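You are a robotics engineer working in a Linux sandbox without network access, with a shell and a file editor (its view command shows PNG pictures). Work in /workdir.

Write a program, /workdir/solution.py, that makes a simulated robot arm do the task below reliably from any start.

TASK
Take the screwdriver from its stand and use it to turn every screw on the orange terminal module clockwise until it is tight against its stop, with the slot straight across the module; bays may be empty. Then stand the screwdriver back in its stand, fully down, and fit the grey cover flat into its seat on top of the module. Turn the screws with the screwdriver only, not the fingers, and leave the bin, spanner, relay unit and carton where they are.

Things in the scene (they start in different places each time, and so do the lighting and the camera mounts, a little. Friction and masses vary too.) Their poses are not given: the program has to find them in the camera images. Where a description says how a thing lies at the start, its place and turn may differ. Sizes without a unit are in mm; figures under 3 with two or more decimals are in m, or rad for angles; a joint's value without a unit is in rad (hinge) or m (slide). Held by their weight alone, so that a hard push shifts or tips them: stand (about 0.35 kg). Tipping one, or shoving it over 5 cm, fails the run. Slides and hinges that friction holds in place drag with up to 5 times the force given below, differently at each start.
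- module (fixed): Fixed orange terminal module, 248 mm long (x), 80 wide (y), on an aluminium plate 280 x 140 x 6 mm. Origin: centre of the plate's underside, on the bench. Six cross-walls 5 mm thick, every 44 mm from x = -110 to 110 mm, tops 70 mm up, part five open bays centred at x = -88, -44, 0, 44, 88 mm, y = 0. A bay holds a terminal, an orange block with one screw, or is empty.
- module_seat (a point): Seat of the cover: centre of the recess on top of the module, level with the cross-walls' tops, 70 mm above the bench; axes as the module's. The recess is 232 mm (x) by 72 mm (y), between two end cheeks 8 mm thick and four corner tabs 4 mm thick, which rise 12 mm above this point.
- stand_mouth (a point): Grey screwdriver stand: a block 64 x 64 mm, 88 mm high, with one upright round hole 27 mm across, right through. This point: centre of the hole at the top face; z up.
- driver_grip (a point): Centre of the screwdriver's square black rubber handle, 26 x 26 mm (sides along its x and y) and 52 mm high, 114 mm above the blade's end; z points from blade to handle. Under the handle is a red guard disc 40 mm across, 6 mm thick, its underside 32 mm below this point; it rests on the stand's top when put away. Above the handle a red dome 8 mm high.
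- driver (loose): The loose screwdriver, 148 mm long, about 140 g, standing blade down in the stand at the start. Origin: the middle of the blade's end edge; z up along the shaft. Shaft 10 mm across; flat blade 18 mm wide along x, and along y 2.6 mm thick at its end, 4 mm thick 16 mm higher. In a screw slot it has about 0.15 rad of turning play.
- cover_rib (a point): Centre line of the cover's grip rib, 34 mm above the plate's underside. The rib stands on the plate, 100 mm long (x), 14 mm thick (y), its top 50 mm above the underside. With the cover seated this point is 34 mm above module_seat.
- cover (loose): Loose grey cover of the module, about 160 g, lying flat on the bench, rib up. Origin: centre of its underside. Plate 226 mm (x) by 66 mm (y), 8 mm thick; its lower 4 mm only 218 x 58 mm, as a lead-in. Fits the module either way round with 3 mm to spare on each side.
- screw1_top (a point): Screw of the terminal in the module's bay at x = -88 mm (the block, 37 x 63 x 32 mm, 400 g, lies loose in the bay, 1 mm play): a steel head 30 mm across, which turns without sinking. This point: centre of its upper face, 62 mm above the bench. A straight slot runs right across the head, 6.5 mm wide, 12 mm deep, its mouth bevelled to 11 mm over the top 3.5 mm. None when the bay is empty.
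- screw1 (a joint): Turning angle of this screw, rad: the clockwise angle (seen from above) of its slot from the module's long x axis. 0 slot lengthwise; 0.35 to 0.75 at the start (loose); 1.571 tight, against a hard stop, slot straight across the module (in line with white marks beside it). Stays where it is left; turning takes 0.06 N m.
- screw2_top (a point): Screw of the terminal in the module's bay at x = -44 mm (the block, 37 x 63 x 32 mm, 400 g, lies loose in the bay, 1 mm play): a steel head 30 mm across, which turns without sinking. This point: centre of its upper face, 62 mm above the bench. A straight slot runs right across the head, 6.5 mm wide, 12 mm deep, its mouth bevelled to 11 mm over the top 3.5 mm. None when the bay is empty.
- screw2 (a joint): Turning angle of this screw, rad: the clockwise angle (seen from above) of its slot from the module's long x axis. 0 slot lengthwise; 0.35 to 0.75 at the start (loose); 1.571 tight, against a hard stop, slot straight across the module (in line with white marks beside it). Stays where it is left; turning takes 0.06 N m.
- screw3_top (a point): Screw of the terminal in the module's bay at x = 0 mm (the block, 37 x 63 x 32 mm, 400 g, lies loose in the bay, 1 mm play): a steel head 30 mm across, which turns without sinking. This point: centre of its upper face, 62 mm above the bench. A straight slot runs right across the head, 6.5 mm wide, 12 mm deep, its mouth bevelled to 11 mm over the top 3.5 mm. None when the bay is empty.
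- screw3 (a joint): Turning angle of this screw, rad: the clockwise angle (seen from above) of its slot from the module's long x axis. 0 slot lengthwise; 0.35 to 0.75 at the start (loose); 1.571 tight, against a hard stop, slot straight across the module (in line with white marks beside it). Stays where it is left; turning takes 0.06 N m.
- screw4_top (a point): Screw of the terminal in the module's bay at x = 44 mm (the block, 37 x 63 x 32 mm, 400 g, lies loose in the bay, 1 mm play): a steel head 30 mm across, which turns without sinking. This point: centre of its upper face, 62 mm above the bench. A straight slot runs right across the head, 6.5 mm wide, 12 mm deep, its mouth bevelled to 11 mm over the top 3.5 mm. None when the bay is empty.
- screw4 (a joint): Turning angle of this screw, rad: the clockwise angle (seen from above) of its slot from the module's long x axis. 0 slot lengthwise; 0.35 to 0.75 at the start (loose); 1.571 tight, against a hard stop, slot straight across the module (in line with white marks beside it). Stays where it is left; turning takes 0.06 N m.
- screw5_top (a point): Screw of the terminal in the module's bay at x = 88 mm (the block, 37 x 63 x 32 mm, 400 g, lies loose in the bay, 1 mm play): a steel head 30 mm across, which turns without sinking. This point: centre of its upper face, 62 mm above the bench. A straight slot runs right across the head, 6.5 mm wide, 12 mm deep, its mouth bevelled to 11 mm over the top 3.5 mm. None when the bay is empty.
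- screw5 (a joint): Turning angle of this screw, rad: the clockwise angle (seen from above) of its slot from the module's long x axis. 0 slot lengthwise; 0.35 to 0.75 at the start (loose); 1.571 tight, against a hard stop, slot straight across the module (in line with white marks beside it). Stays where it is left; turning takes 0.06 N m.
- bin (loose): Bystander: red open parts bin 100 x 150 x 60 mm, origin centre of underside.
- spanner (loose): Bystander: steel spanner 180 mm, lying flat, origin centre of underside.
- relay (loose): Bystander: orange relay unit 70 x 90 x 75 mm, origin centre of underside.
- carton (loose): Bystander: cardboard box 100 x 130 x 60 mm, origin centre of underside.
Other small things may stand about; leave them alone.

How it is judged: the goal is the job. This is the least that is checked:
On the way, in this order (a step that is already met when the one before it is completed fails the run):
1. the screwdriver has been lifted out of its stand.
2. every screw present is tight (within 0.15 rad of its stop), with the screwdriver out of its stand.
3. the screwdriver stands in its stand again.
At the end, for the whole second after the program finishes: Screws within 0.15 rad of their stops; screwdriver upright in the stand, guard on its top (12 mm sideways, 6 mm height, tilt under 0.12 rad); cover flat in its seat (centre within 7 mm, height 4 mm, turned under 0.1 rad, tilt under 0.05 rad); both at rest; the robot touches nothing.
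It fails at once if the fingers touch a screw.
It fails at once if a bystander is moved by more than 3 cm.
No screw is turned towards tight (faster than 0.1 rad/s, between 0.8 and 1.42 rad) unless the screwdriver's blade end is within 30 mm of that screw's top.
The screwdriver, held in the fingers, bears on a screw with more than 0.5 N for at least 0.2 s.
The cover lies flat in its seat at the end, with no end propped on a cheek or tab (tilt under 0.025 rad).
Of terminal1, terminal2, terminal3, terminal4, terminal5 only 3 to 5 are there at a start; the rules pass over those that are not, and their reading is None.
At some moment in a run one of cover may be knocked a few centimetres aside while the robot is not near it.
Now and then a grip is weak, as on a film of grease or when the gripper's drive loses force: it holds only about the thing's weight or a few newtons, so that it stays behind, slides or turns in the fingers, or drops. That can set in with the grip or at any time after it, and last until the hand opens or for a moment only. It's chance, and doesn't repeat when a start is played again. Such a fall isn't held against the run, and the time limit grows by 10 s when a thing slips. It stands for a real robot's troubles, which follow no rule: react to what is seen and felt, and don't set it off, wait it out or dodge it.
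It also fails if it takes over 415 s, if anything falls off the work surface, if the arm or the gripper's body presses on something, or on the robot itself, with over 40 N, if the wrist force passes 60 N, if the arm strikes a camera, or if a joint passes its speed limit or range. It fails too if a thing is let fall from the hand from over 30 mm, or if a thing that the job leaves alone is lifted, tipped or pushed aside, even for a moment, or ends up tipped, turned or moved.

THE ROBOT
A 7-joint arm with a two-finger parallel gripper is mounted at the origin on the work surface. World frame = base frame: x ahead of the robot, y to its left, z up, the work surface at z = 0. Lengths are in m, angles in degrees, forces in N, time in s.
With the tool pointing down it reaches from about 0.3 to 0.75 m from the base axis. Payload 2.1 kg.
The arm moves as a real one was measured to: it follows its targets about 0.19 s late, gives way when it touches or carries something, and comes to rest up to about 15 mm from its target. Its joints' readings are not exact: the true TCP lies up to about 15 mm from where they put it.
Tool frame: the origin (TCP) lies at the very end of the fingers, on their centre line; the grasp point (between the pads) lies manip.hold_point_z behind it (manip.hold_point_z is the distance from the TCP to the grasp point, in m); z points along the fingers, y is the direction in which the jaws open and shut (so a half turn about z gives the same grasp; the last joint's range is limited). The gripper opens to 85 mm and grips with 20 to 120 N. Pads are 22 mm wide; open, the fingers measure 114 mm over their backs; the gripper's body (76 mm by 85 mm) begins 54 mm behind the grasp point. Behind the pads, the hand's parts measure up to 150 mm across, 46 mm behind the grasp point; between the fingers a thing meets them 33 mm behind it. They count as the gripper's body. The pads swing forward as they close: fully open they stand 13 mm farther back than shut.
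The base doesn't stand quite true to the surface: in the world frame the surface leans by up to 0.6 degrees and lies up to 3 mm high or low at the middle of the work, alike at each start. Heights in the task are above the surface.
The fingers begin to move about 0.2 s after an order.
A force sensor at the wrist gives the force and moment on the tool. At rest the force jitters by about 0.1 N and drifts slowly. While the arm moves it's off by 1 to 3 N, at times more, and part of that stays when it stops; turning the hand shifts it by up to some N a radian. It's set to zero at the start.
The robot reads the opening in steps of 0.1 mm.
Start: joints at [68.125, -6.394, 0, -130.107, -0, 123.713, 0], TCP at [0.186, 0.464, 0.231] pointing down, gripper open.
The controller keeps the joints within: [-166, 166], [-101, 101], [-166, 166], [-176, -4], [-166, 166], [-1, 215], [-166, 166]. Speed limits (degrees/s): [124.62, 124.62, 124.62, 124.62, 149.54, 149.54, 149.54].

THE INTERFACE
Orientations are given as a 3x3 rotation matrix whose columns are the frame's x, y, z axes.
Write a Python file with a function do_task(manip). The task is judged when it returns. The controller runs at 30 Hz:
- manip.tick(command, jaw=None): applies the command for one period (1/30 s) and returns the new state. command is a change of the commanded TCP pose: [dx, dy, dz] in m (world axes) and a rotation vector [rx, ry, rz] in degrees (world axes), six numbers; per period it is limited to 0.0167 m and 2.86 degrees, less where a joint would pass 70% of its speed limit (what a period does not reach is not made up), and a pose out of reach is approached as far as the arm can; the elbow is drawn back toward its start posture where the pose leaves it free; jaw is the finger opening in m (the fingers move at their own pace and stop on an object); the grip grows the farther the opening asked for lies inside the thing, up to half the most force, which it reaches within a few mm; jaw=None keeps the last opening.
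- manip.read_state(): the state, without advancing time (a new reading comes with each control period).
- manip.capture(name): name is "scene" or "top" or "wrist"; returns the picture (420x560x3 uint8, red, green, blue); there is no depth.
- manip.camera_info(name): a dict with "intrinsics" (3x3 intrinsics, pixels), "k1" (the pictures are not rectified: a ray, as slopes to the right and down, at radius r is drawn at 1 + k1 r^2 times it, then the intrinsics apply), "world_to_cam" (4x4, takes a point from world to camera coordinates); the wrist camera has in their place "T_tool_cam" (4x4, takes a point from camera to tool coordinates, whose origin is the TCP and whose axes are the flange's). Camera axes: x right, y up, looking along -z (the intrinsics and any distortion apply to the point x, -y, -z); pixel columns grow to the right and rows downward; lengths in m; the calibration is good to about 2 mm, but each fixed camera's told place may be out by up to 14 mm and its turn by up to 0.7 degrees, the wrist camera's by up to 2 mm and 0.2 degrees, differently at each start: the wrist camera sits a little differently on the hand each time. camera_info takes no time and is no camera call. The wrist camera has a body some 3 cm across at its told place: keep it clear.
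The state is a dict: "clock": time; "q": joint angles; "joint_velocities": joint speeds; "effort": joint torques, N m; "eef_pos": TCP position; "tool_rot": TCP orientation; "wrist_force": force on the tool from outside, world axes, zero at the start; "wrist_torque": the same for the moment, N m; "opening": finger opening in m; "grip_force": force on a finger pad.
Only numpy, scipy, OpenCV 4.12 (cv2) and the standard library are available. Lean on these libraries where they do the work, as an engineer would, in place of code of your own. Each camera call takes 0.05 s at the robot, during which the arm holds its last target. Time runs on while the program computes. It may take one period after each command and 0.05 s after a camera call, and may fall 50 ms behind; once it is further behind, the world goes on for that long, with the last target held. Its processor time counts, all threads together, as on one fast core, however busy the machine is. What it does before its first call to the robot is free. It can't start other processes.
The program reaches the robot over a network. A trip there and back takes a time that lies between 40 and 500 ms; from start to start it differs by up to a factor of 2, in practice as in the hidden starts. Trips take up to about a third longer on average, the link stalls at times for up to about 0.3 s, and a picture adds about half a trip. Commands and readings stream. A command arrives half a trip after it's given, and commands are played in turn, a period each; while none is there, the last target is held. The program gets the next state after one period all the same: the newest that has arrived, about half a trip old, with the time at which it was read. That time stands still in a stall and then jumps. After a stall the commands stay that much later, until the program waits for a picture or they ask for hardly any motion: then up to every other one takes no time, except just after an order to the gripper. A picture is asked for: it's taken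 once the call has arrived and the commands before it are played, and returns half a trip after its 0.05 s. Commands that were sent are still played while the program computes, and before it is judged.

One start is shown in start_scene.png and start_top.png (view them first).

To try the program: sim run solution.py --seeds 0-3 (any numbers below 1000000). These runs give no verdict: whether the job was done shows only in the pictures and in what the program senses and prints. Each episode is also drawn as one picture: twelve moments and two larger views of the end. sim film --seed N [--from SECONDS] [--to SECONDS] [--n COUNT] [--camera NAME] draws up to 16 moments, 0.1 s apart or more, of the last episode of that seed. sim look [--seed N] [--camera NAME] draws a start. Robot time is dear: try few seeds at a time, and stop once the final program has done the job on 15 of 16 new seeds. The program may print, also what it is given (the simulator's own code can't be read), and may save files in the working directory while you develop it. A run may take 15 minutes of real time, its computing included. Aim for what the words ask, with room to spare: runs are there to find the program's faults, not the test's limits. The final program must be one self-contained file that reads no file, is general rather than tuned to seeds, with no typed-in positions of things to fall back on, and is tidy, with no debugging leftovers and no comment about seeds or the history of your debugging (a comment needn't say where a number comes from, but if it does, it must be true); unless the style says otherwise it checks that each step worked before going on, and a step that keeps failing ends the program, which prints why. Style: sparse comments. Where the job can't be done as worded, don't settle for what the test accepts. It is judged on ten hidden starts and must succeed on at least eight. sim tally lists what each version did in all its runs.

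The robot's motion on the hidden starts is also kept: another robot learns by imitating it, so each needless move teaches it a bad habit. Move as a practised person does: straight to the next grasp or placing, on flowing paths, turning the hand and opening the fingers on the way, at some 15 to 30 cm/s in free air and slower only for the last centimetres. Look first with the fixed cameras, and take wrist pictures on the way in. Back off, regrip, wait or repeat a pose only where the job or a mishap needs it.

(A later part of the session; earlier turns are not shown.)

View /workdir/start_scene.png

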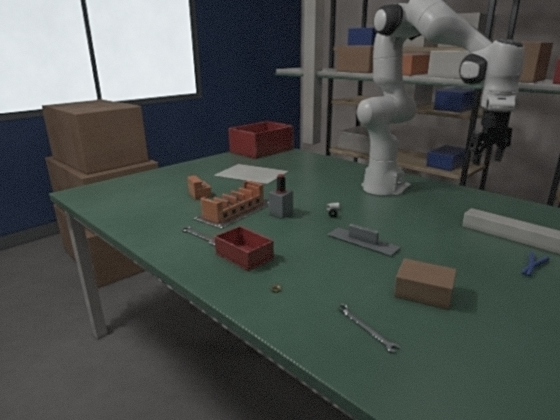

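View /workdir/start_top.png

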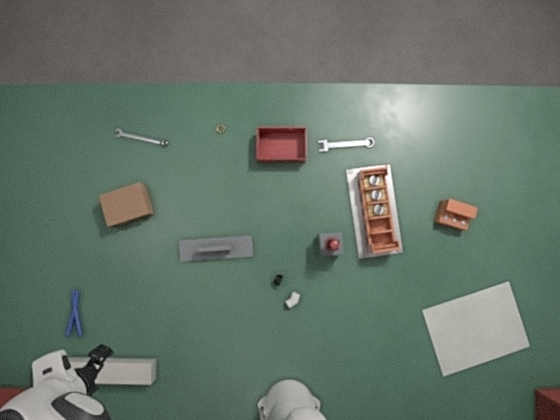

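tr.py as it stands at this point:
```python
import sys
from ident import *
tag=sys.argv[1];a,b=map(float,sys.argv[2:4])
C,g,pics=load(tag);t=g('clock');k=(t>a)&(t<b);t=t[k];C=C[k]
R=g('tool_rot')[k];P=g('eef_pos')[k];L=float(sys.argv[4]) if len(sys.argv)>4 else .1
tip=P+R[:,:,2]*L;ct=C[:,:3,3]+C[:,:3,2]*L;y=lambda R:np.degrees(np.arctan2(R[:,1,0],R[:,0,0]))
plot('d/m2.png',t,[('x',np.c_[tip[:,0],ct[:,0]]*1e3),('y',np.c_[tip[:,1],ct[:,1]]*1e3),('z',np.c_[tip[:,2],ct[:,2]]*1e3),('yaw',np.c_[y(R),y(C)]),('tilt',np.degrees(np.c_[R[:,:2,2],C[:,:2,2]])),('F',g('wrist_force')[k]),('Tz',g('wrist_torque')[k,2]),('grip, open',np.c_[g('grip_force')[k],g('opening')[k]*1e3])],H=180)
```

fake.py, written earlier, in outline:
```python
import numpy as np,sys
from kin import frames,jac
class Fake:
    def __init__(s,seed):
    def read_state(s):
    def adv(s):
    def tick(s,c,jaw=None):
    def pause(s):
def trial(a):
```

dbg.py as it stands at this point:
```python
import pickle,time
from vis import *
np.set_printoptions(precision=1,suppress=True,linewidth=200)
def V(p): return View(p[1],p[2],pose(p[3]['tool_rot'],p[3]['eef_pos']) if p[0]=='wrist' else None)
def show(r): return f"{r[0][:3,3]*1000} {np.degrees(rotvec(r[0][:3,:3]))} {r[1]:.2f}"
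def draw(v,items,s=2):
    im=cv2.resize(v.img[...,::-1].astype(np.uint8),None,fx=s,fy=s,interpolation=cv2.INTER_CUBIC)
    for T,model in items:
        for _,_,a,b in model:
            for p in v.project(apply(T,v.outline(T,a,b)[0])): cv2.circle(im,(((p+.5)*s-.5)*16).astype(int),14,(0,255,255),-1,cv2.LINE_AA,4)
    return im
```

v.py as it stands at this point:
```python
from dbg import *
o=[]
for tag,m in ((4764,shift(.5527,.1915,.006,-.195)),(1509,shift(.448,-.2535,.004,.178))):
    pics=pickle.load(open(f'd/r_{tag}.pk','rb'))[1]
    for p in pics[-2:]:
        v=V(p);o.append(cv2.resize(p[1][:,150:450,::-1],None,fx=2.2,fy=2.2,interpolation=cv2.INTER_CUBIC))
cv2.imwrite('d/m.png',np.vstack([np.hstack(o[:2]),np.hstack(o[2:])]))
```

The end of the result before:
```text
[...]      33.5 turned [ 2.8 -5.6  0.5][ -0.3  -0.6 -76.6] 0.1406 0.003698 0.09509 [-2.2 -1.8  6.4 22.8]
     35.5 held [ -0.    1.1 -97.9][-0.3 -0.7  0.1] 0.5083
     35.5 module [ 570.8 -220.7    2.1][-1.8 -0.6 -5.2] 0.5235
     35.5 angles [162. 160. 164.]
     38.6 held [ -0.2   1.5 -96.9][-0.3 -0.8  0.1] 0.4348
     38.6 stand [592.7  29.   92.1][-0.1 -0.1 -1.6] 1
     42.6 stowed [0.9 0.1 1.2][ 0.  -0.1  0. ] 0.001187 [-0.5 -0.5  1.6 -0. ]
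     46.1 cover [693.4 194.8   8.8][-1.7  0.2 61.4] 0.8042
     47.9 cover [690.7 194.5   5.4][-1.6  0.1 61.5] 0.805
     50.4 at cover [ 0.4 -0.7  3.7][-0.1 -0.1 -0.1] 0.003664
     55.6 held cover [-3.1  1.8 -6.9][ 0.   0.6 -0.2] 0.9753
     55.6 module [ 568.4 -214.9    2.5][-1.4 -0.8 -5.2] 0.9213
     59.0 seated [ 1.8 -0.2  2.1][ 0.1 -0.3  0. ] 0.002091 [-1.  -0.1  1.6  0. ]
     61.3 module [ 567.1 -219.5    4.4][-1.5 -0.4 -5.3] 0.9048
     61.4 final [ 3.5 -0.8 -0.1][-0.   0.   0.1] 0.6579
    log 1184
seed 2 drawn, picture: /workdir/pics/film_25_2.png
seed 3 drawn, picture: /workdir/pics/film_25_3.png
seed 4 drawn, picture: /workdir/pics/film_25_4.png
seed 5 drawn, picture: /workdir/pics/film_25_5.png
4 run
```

```bash
cd /workdir; python3 tr.py 3400 6 12 0.1; cp d/m2.png d/m.png;  python3 tr.py 9811 13 32 0.1; sim film --seed 3 --from 8 --to 11.3 --n 8 --camera wrist
```

View /workdir/d/m.png

View /workdir/d/m2.png

View /workdir/pics/film_25_3.png

```text
picture: /workdir/pics/part_0_3.png
```

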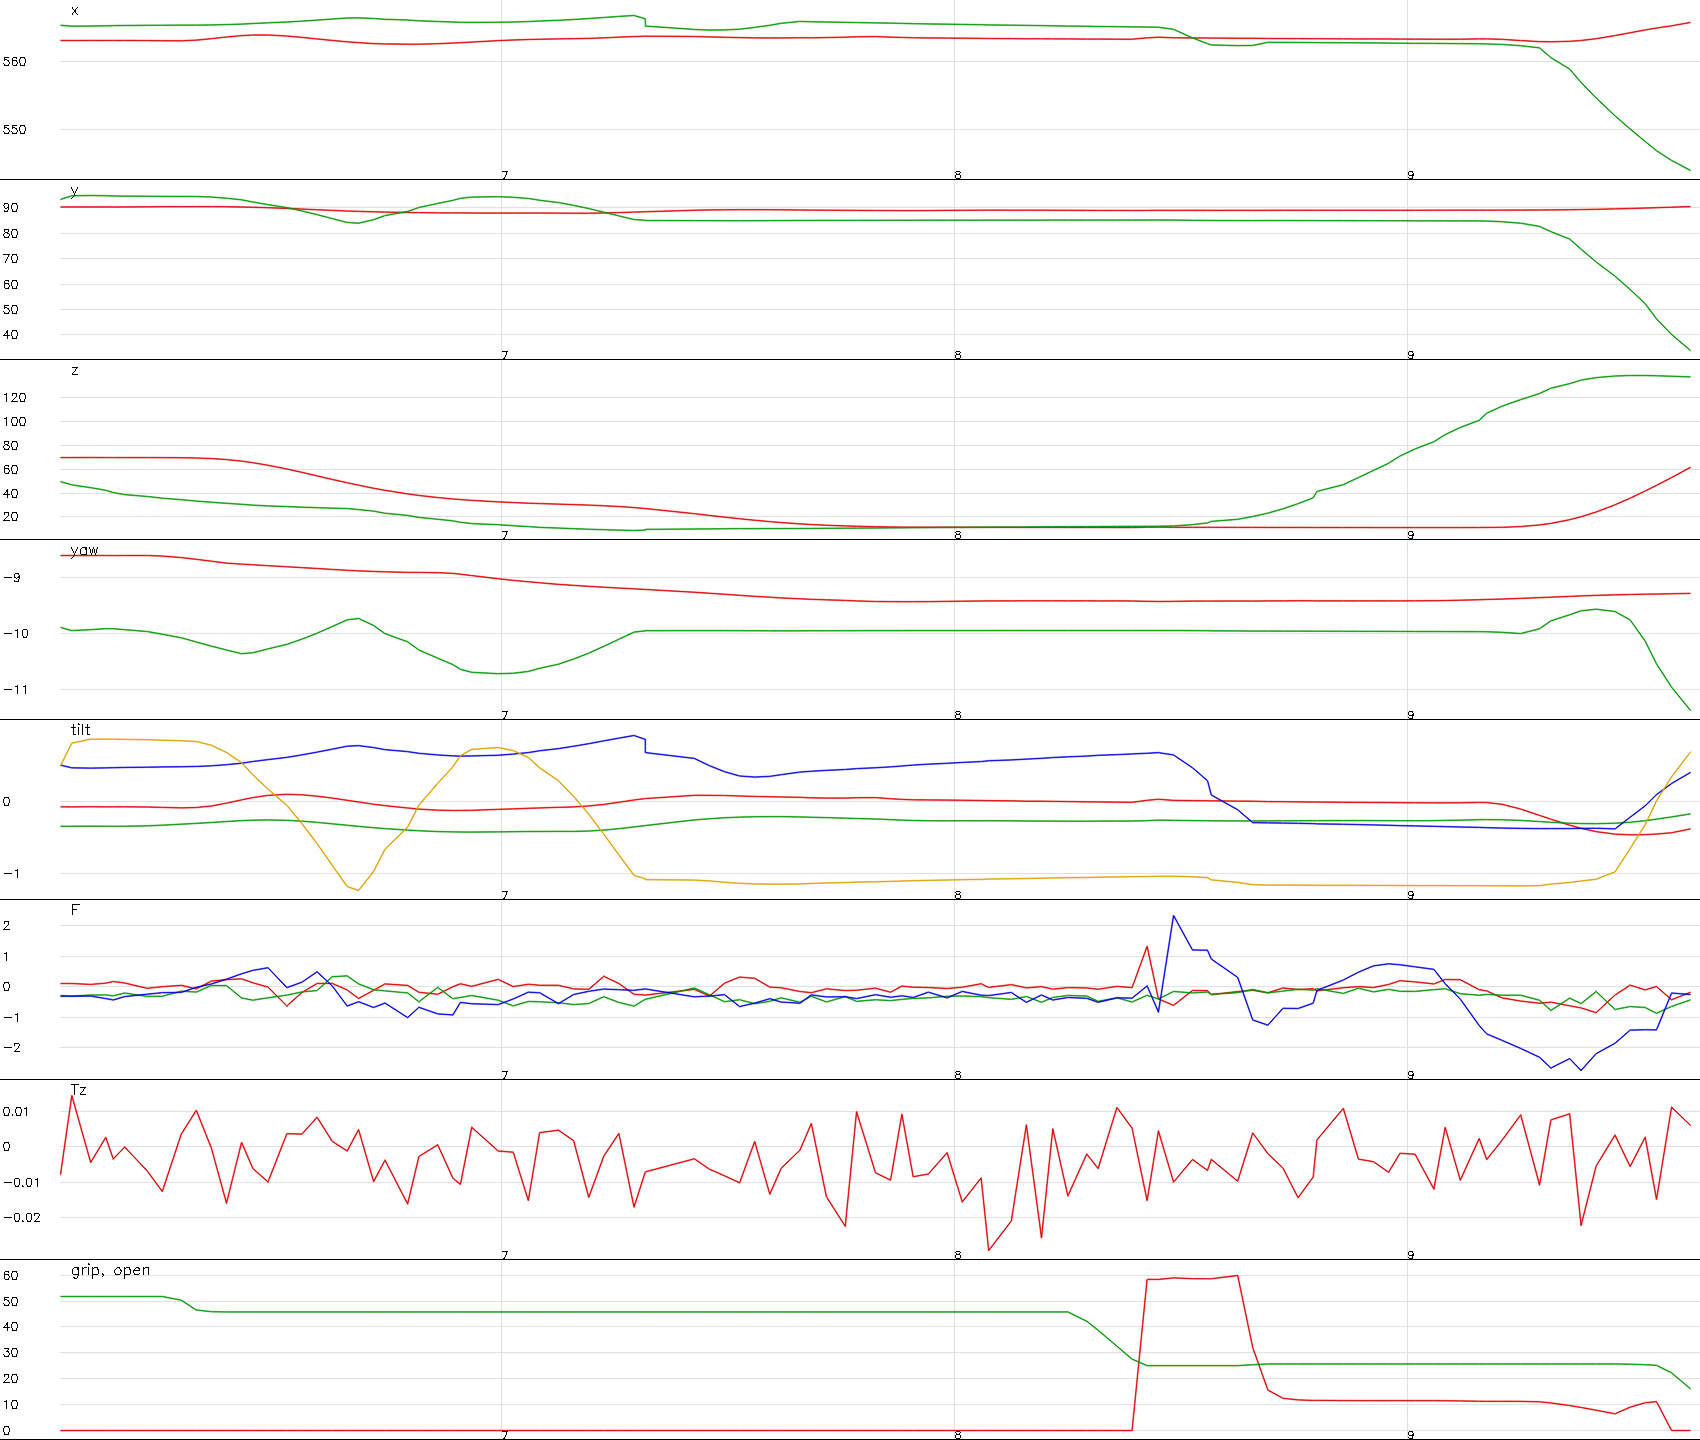

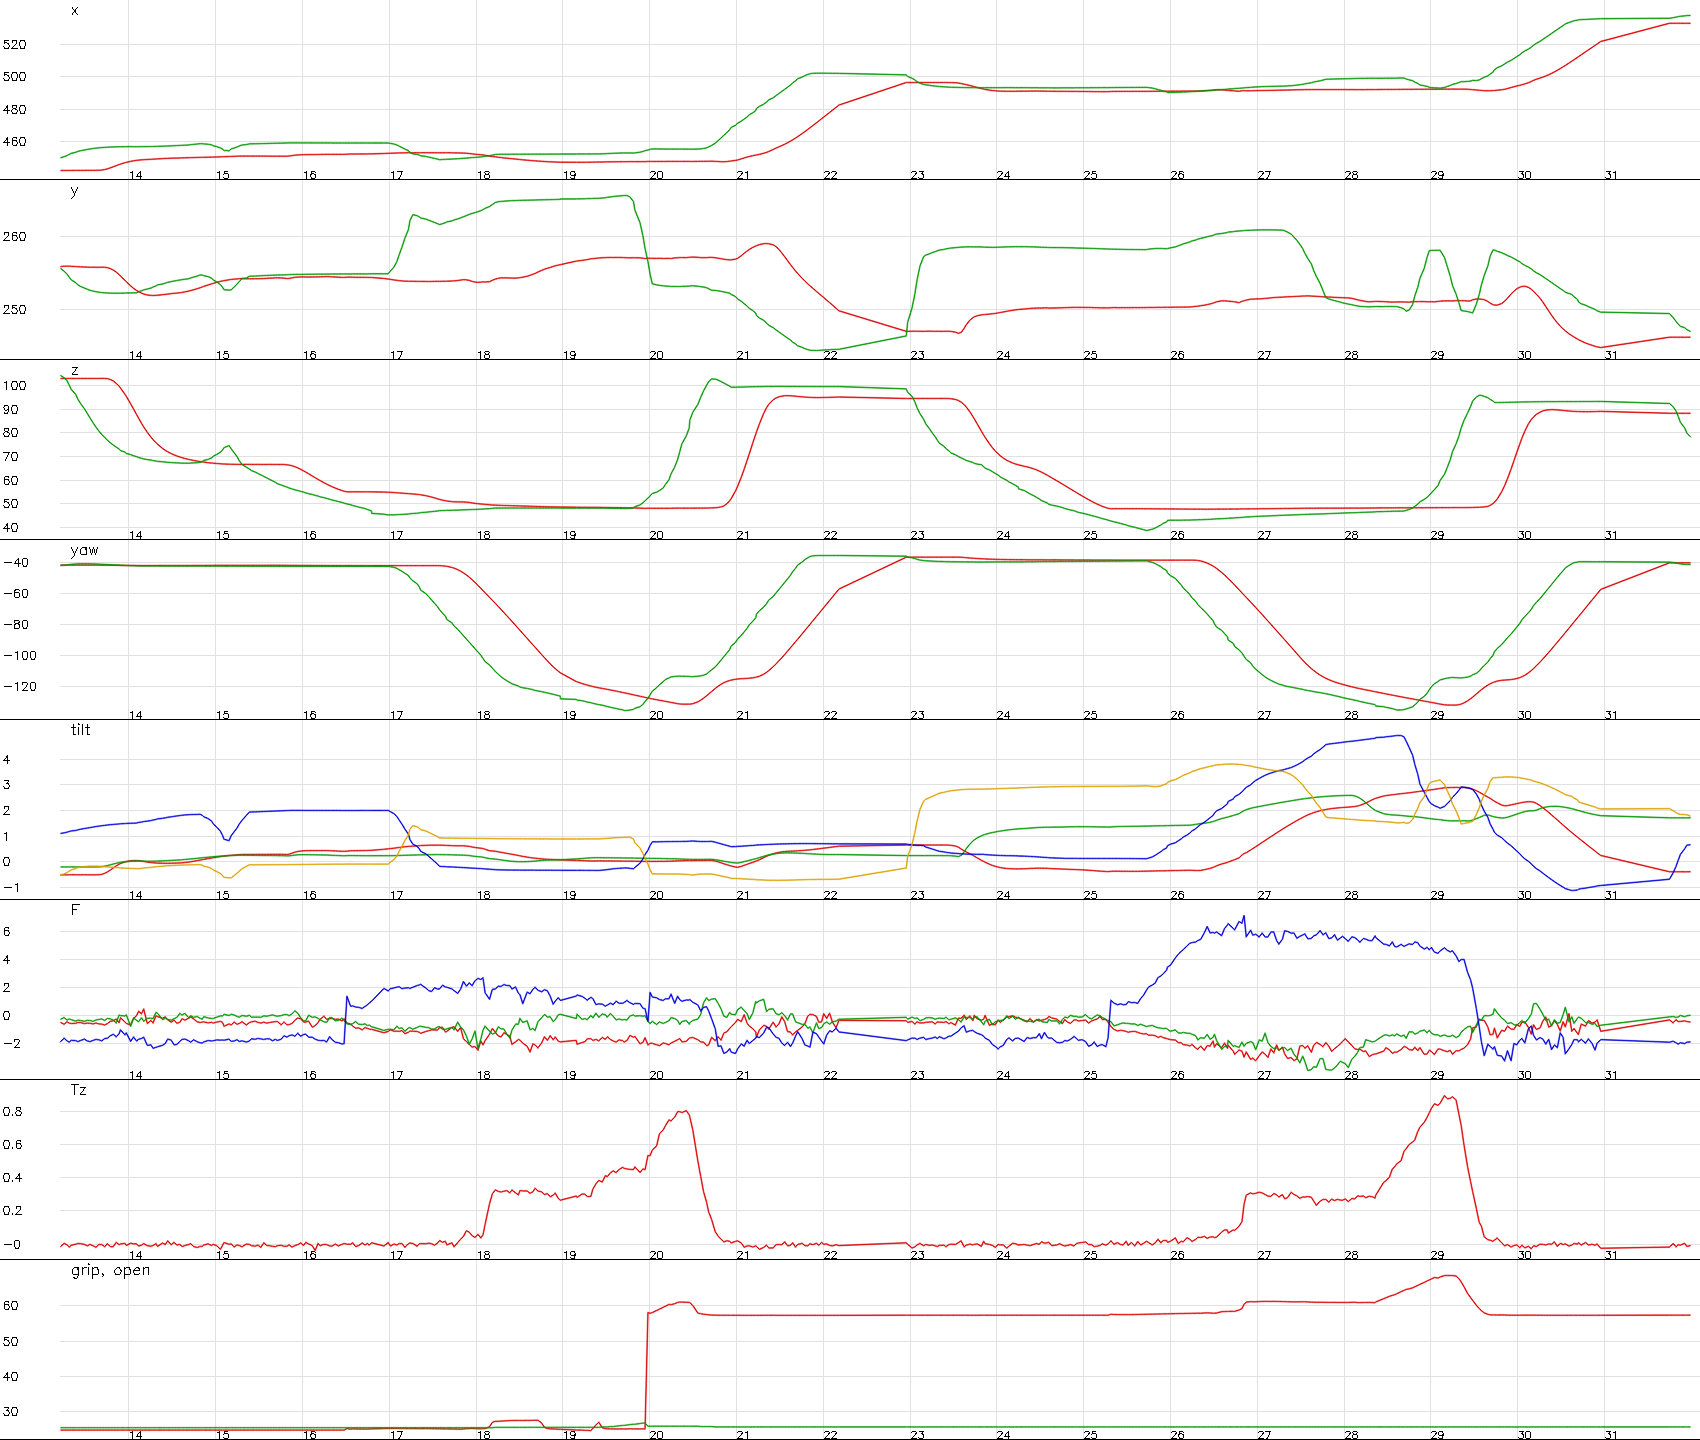

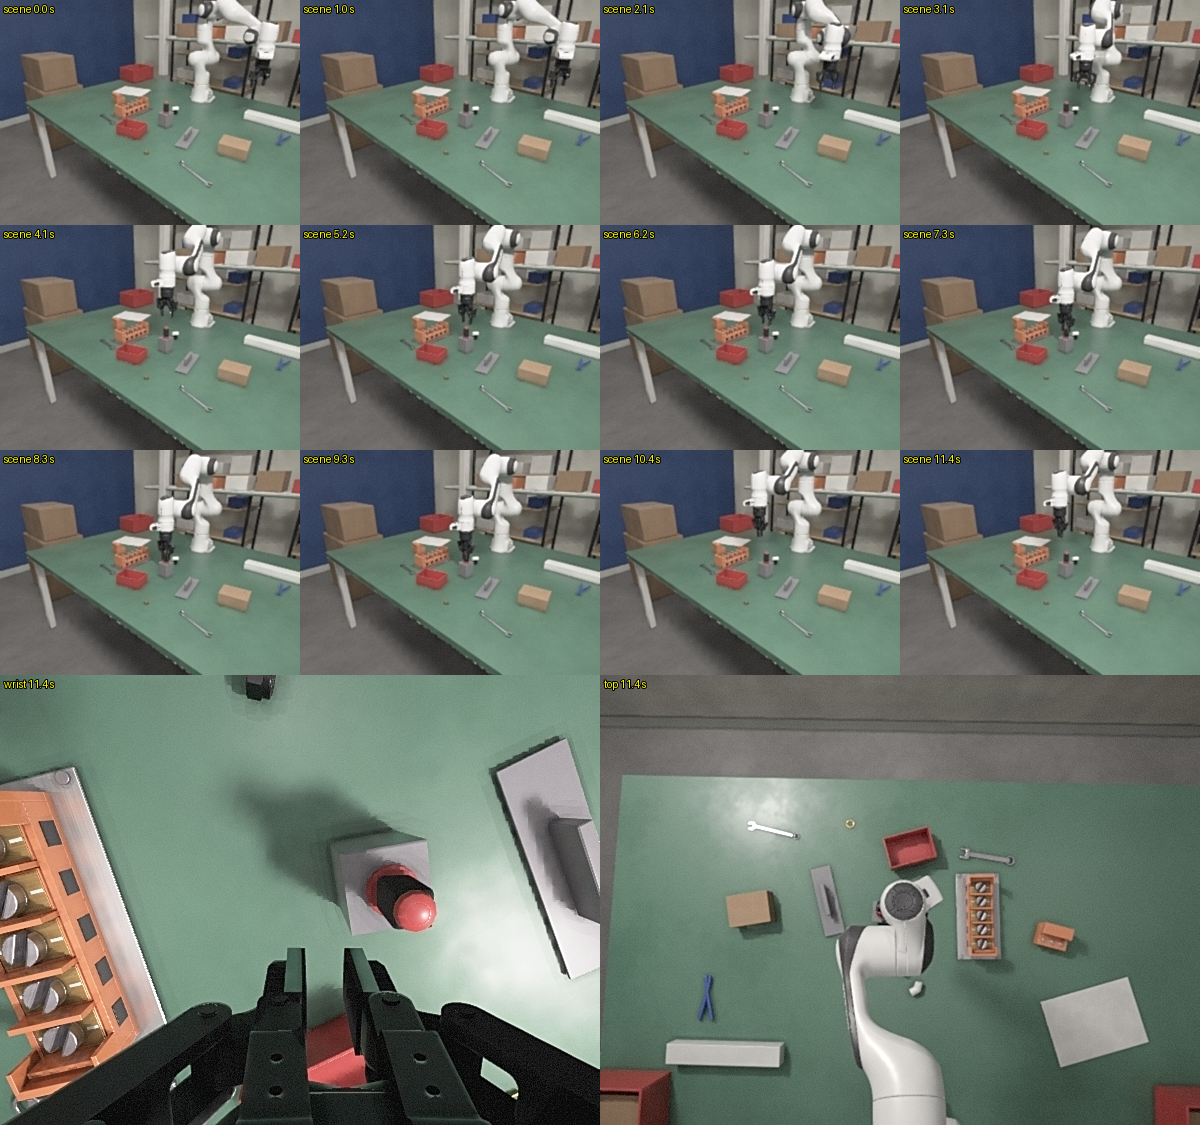

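```bash
cd /workdir; cat > v.py <<'E'
from fake import *
np.set_printoptions(precision=0,suppress=True,linewidth=200)
def G(a,back): return shift(z=.112)@pose(turn([0,a,0]),[0,0,0])@shift(z=back-.0187)@FLIP
def reach(goal):
    m=Fake(0);arm=Arm(m);b=np.arctan2(goal[1,3],goal[0,3]);arm.move((shift(.5*np.cos(b),.5*np.sin(b),.22,b),.3));arm.move((goal@FLIP,.2));arm.wait(1.5)
    return np.degrees(m.qc),round(norm((arm.tool-goal)[:3,3])*1e3)
for r in (.55,.72):
    for y in (70,90,110,130): print('stow',r,y,*reach(shift(r,0,.006,np.radians(y))@G(.785,.012)))
for r in (.38,.5,.65):
    for y in (0,45,90,120): print('pick',r,y,*reach(shift(r,0,.016,np.radians(y))@pose(turn([0,-np.pi/2,0]),[0,0,0])@shift(z=-.112)@G(.785,.012)))
from dbg import *
import glob
for f in sorted(glob.glob('d/start*.pk')):
    d=pickle.load(open(f,'rb'));v=View(d['top'],d['top_i']);m=v.fit(spot_module(v),MODULE,LEVEL,(4,3))[0]
    o=[]
    for x in BAYS:
        r,g,_=np.median(sample(v.img,v.project(apply(m@shift(x,0,.062),np.vstack([disc(8,0),disc(18,0)])))[None])[0],axis=0);o.append(round(float(r/g),2))
    print(o)
E
python3 v.py
```

```text
stow 0.55 70 [  27.   32.  -13. -102.  -29.  104.  -42.] 1
stow 0.55 90 [  28.   24.  -12. -116.  -42.  117.  -47.] 1
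stow 0.55 110 [  26.   16.  -11. -128.  -60.  129.  -49.] 1
stow 0.55 130 [  19.   10.   -8. -138.  -82.  142.  -48.] 1
stow 0.72 70 [ -609. -5395.  2009.  2031.  7190. -2916.  2164.] 614
stow 0.72 90 [ 25.  51. -17. -73. -31. 109. -64.] 2
stow 0.72 110 [ 27.  39. -18. -94. -43. 129. -68.] 3
stow 0.72 130 [  25.   32.  -20. -107.  -59.  149.  -71.] 3
pick 0.38 0 [ -19.   43.   16. -173.    2.  259.  -13.] 8
pick 0.38 45 [  21.   10.  -36. -161.  108.  134. -164.] 3
pick 0.38 90 [ -12.   17.   -9. -144.   56.  125. -159.] 8
pick 0.38 120 [ -15.   24.   -2. -131.   32.  116. -161.] 6
pick 0.5 0 [  27.   39.  -27. -158.   -8.  239.   20.] 7
pick 0.5 45 [   2.   19.  -12. -142.  105.  140. -153.] 7
pick 0.5 90 [ -19.   29.    2. -125.   51.  124. -147.] 10
pick 0.5 120 [ -20.   38.    6. -107.   27.  109. -151.] 3
pick 0.65 0 [ -10.   40.   11. -134.    6.  218.  -10.] 9
pick 0.65 45 [ -13.   35.    6. -116.   90.  149. -136.] 6
pick 0.65 90 [ -24.   48.   12.  -92.   39.  119. -130.] 8
pick 0.65 120 [ -20.   66.   13.  -58.   20.   91. -137.] 4
[1.03, 1.03, 1.08, 1.03, 1.02]
[1.05, 1.07, 1.07, 1.12, 1.1]
[1.08, 1.1, 1.05, 1.07, 1.07]
[1.04, 1.04, 1.05, 1.06, 1.05]
[1.07, 1.12, 1.1, 1.08, 1.68]
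[1.06, 1.08, 1.49, 1.08, 1.1]
[1.11, 1.11, 1.65, 1.65, 1.12]
[1.06, 1.64, 1.04, 1.63, 1.02]
[1.07, 1.04, 1.06, 1.06, 1.06]
[1.04, 1.67, 1.04, 1.02, 1.09]
[1.05, 1.06, 1.05, 1.02, 1.63]
[1.06, 1.04, 1.09, 1.79, 1.8]
```

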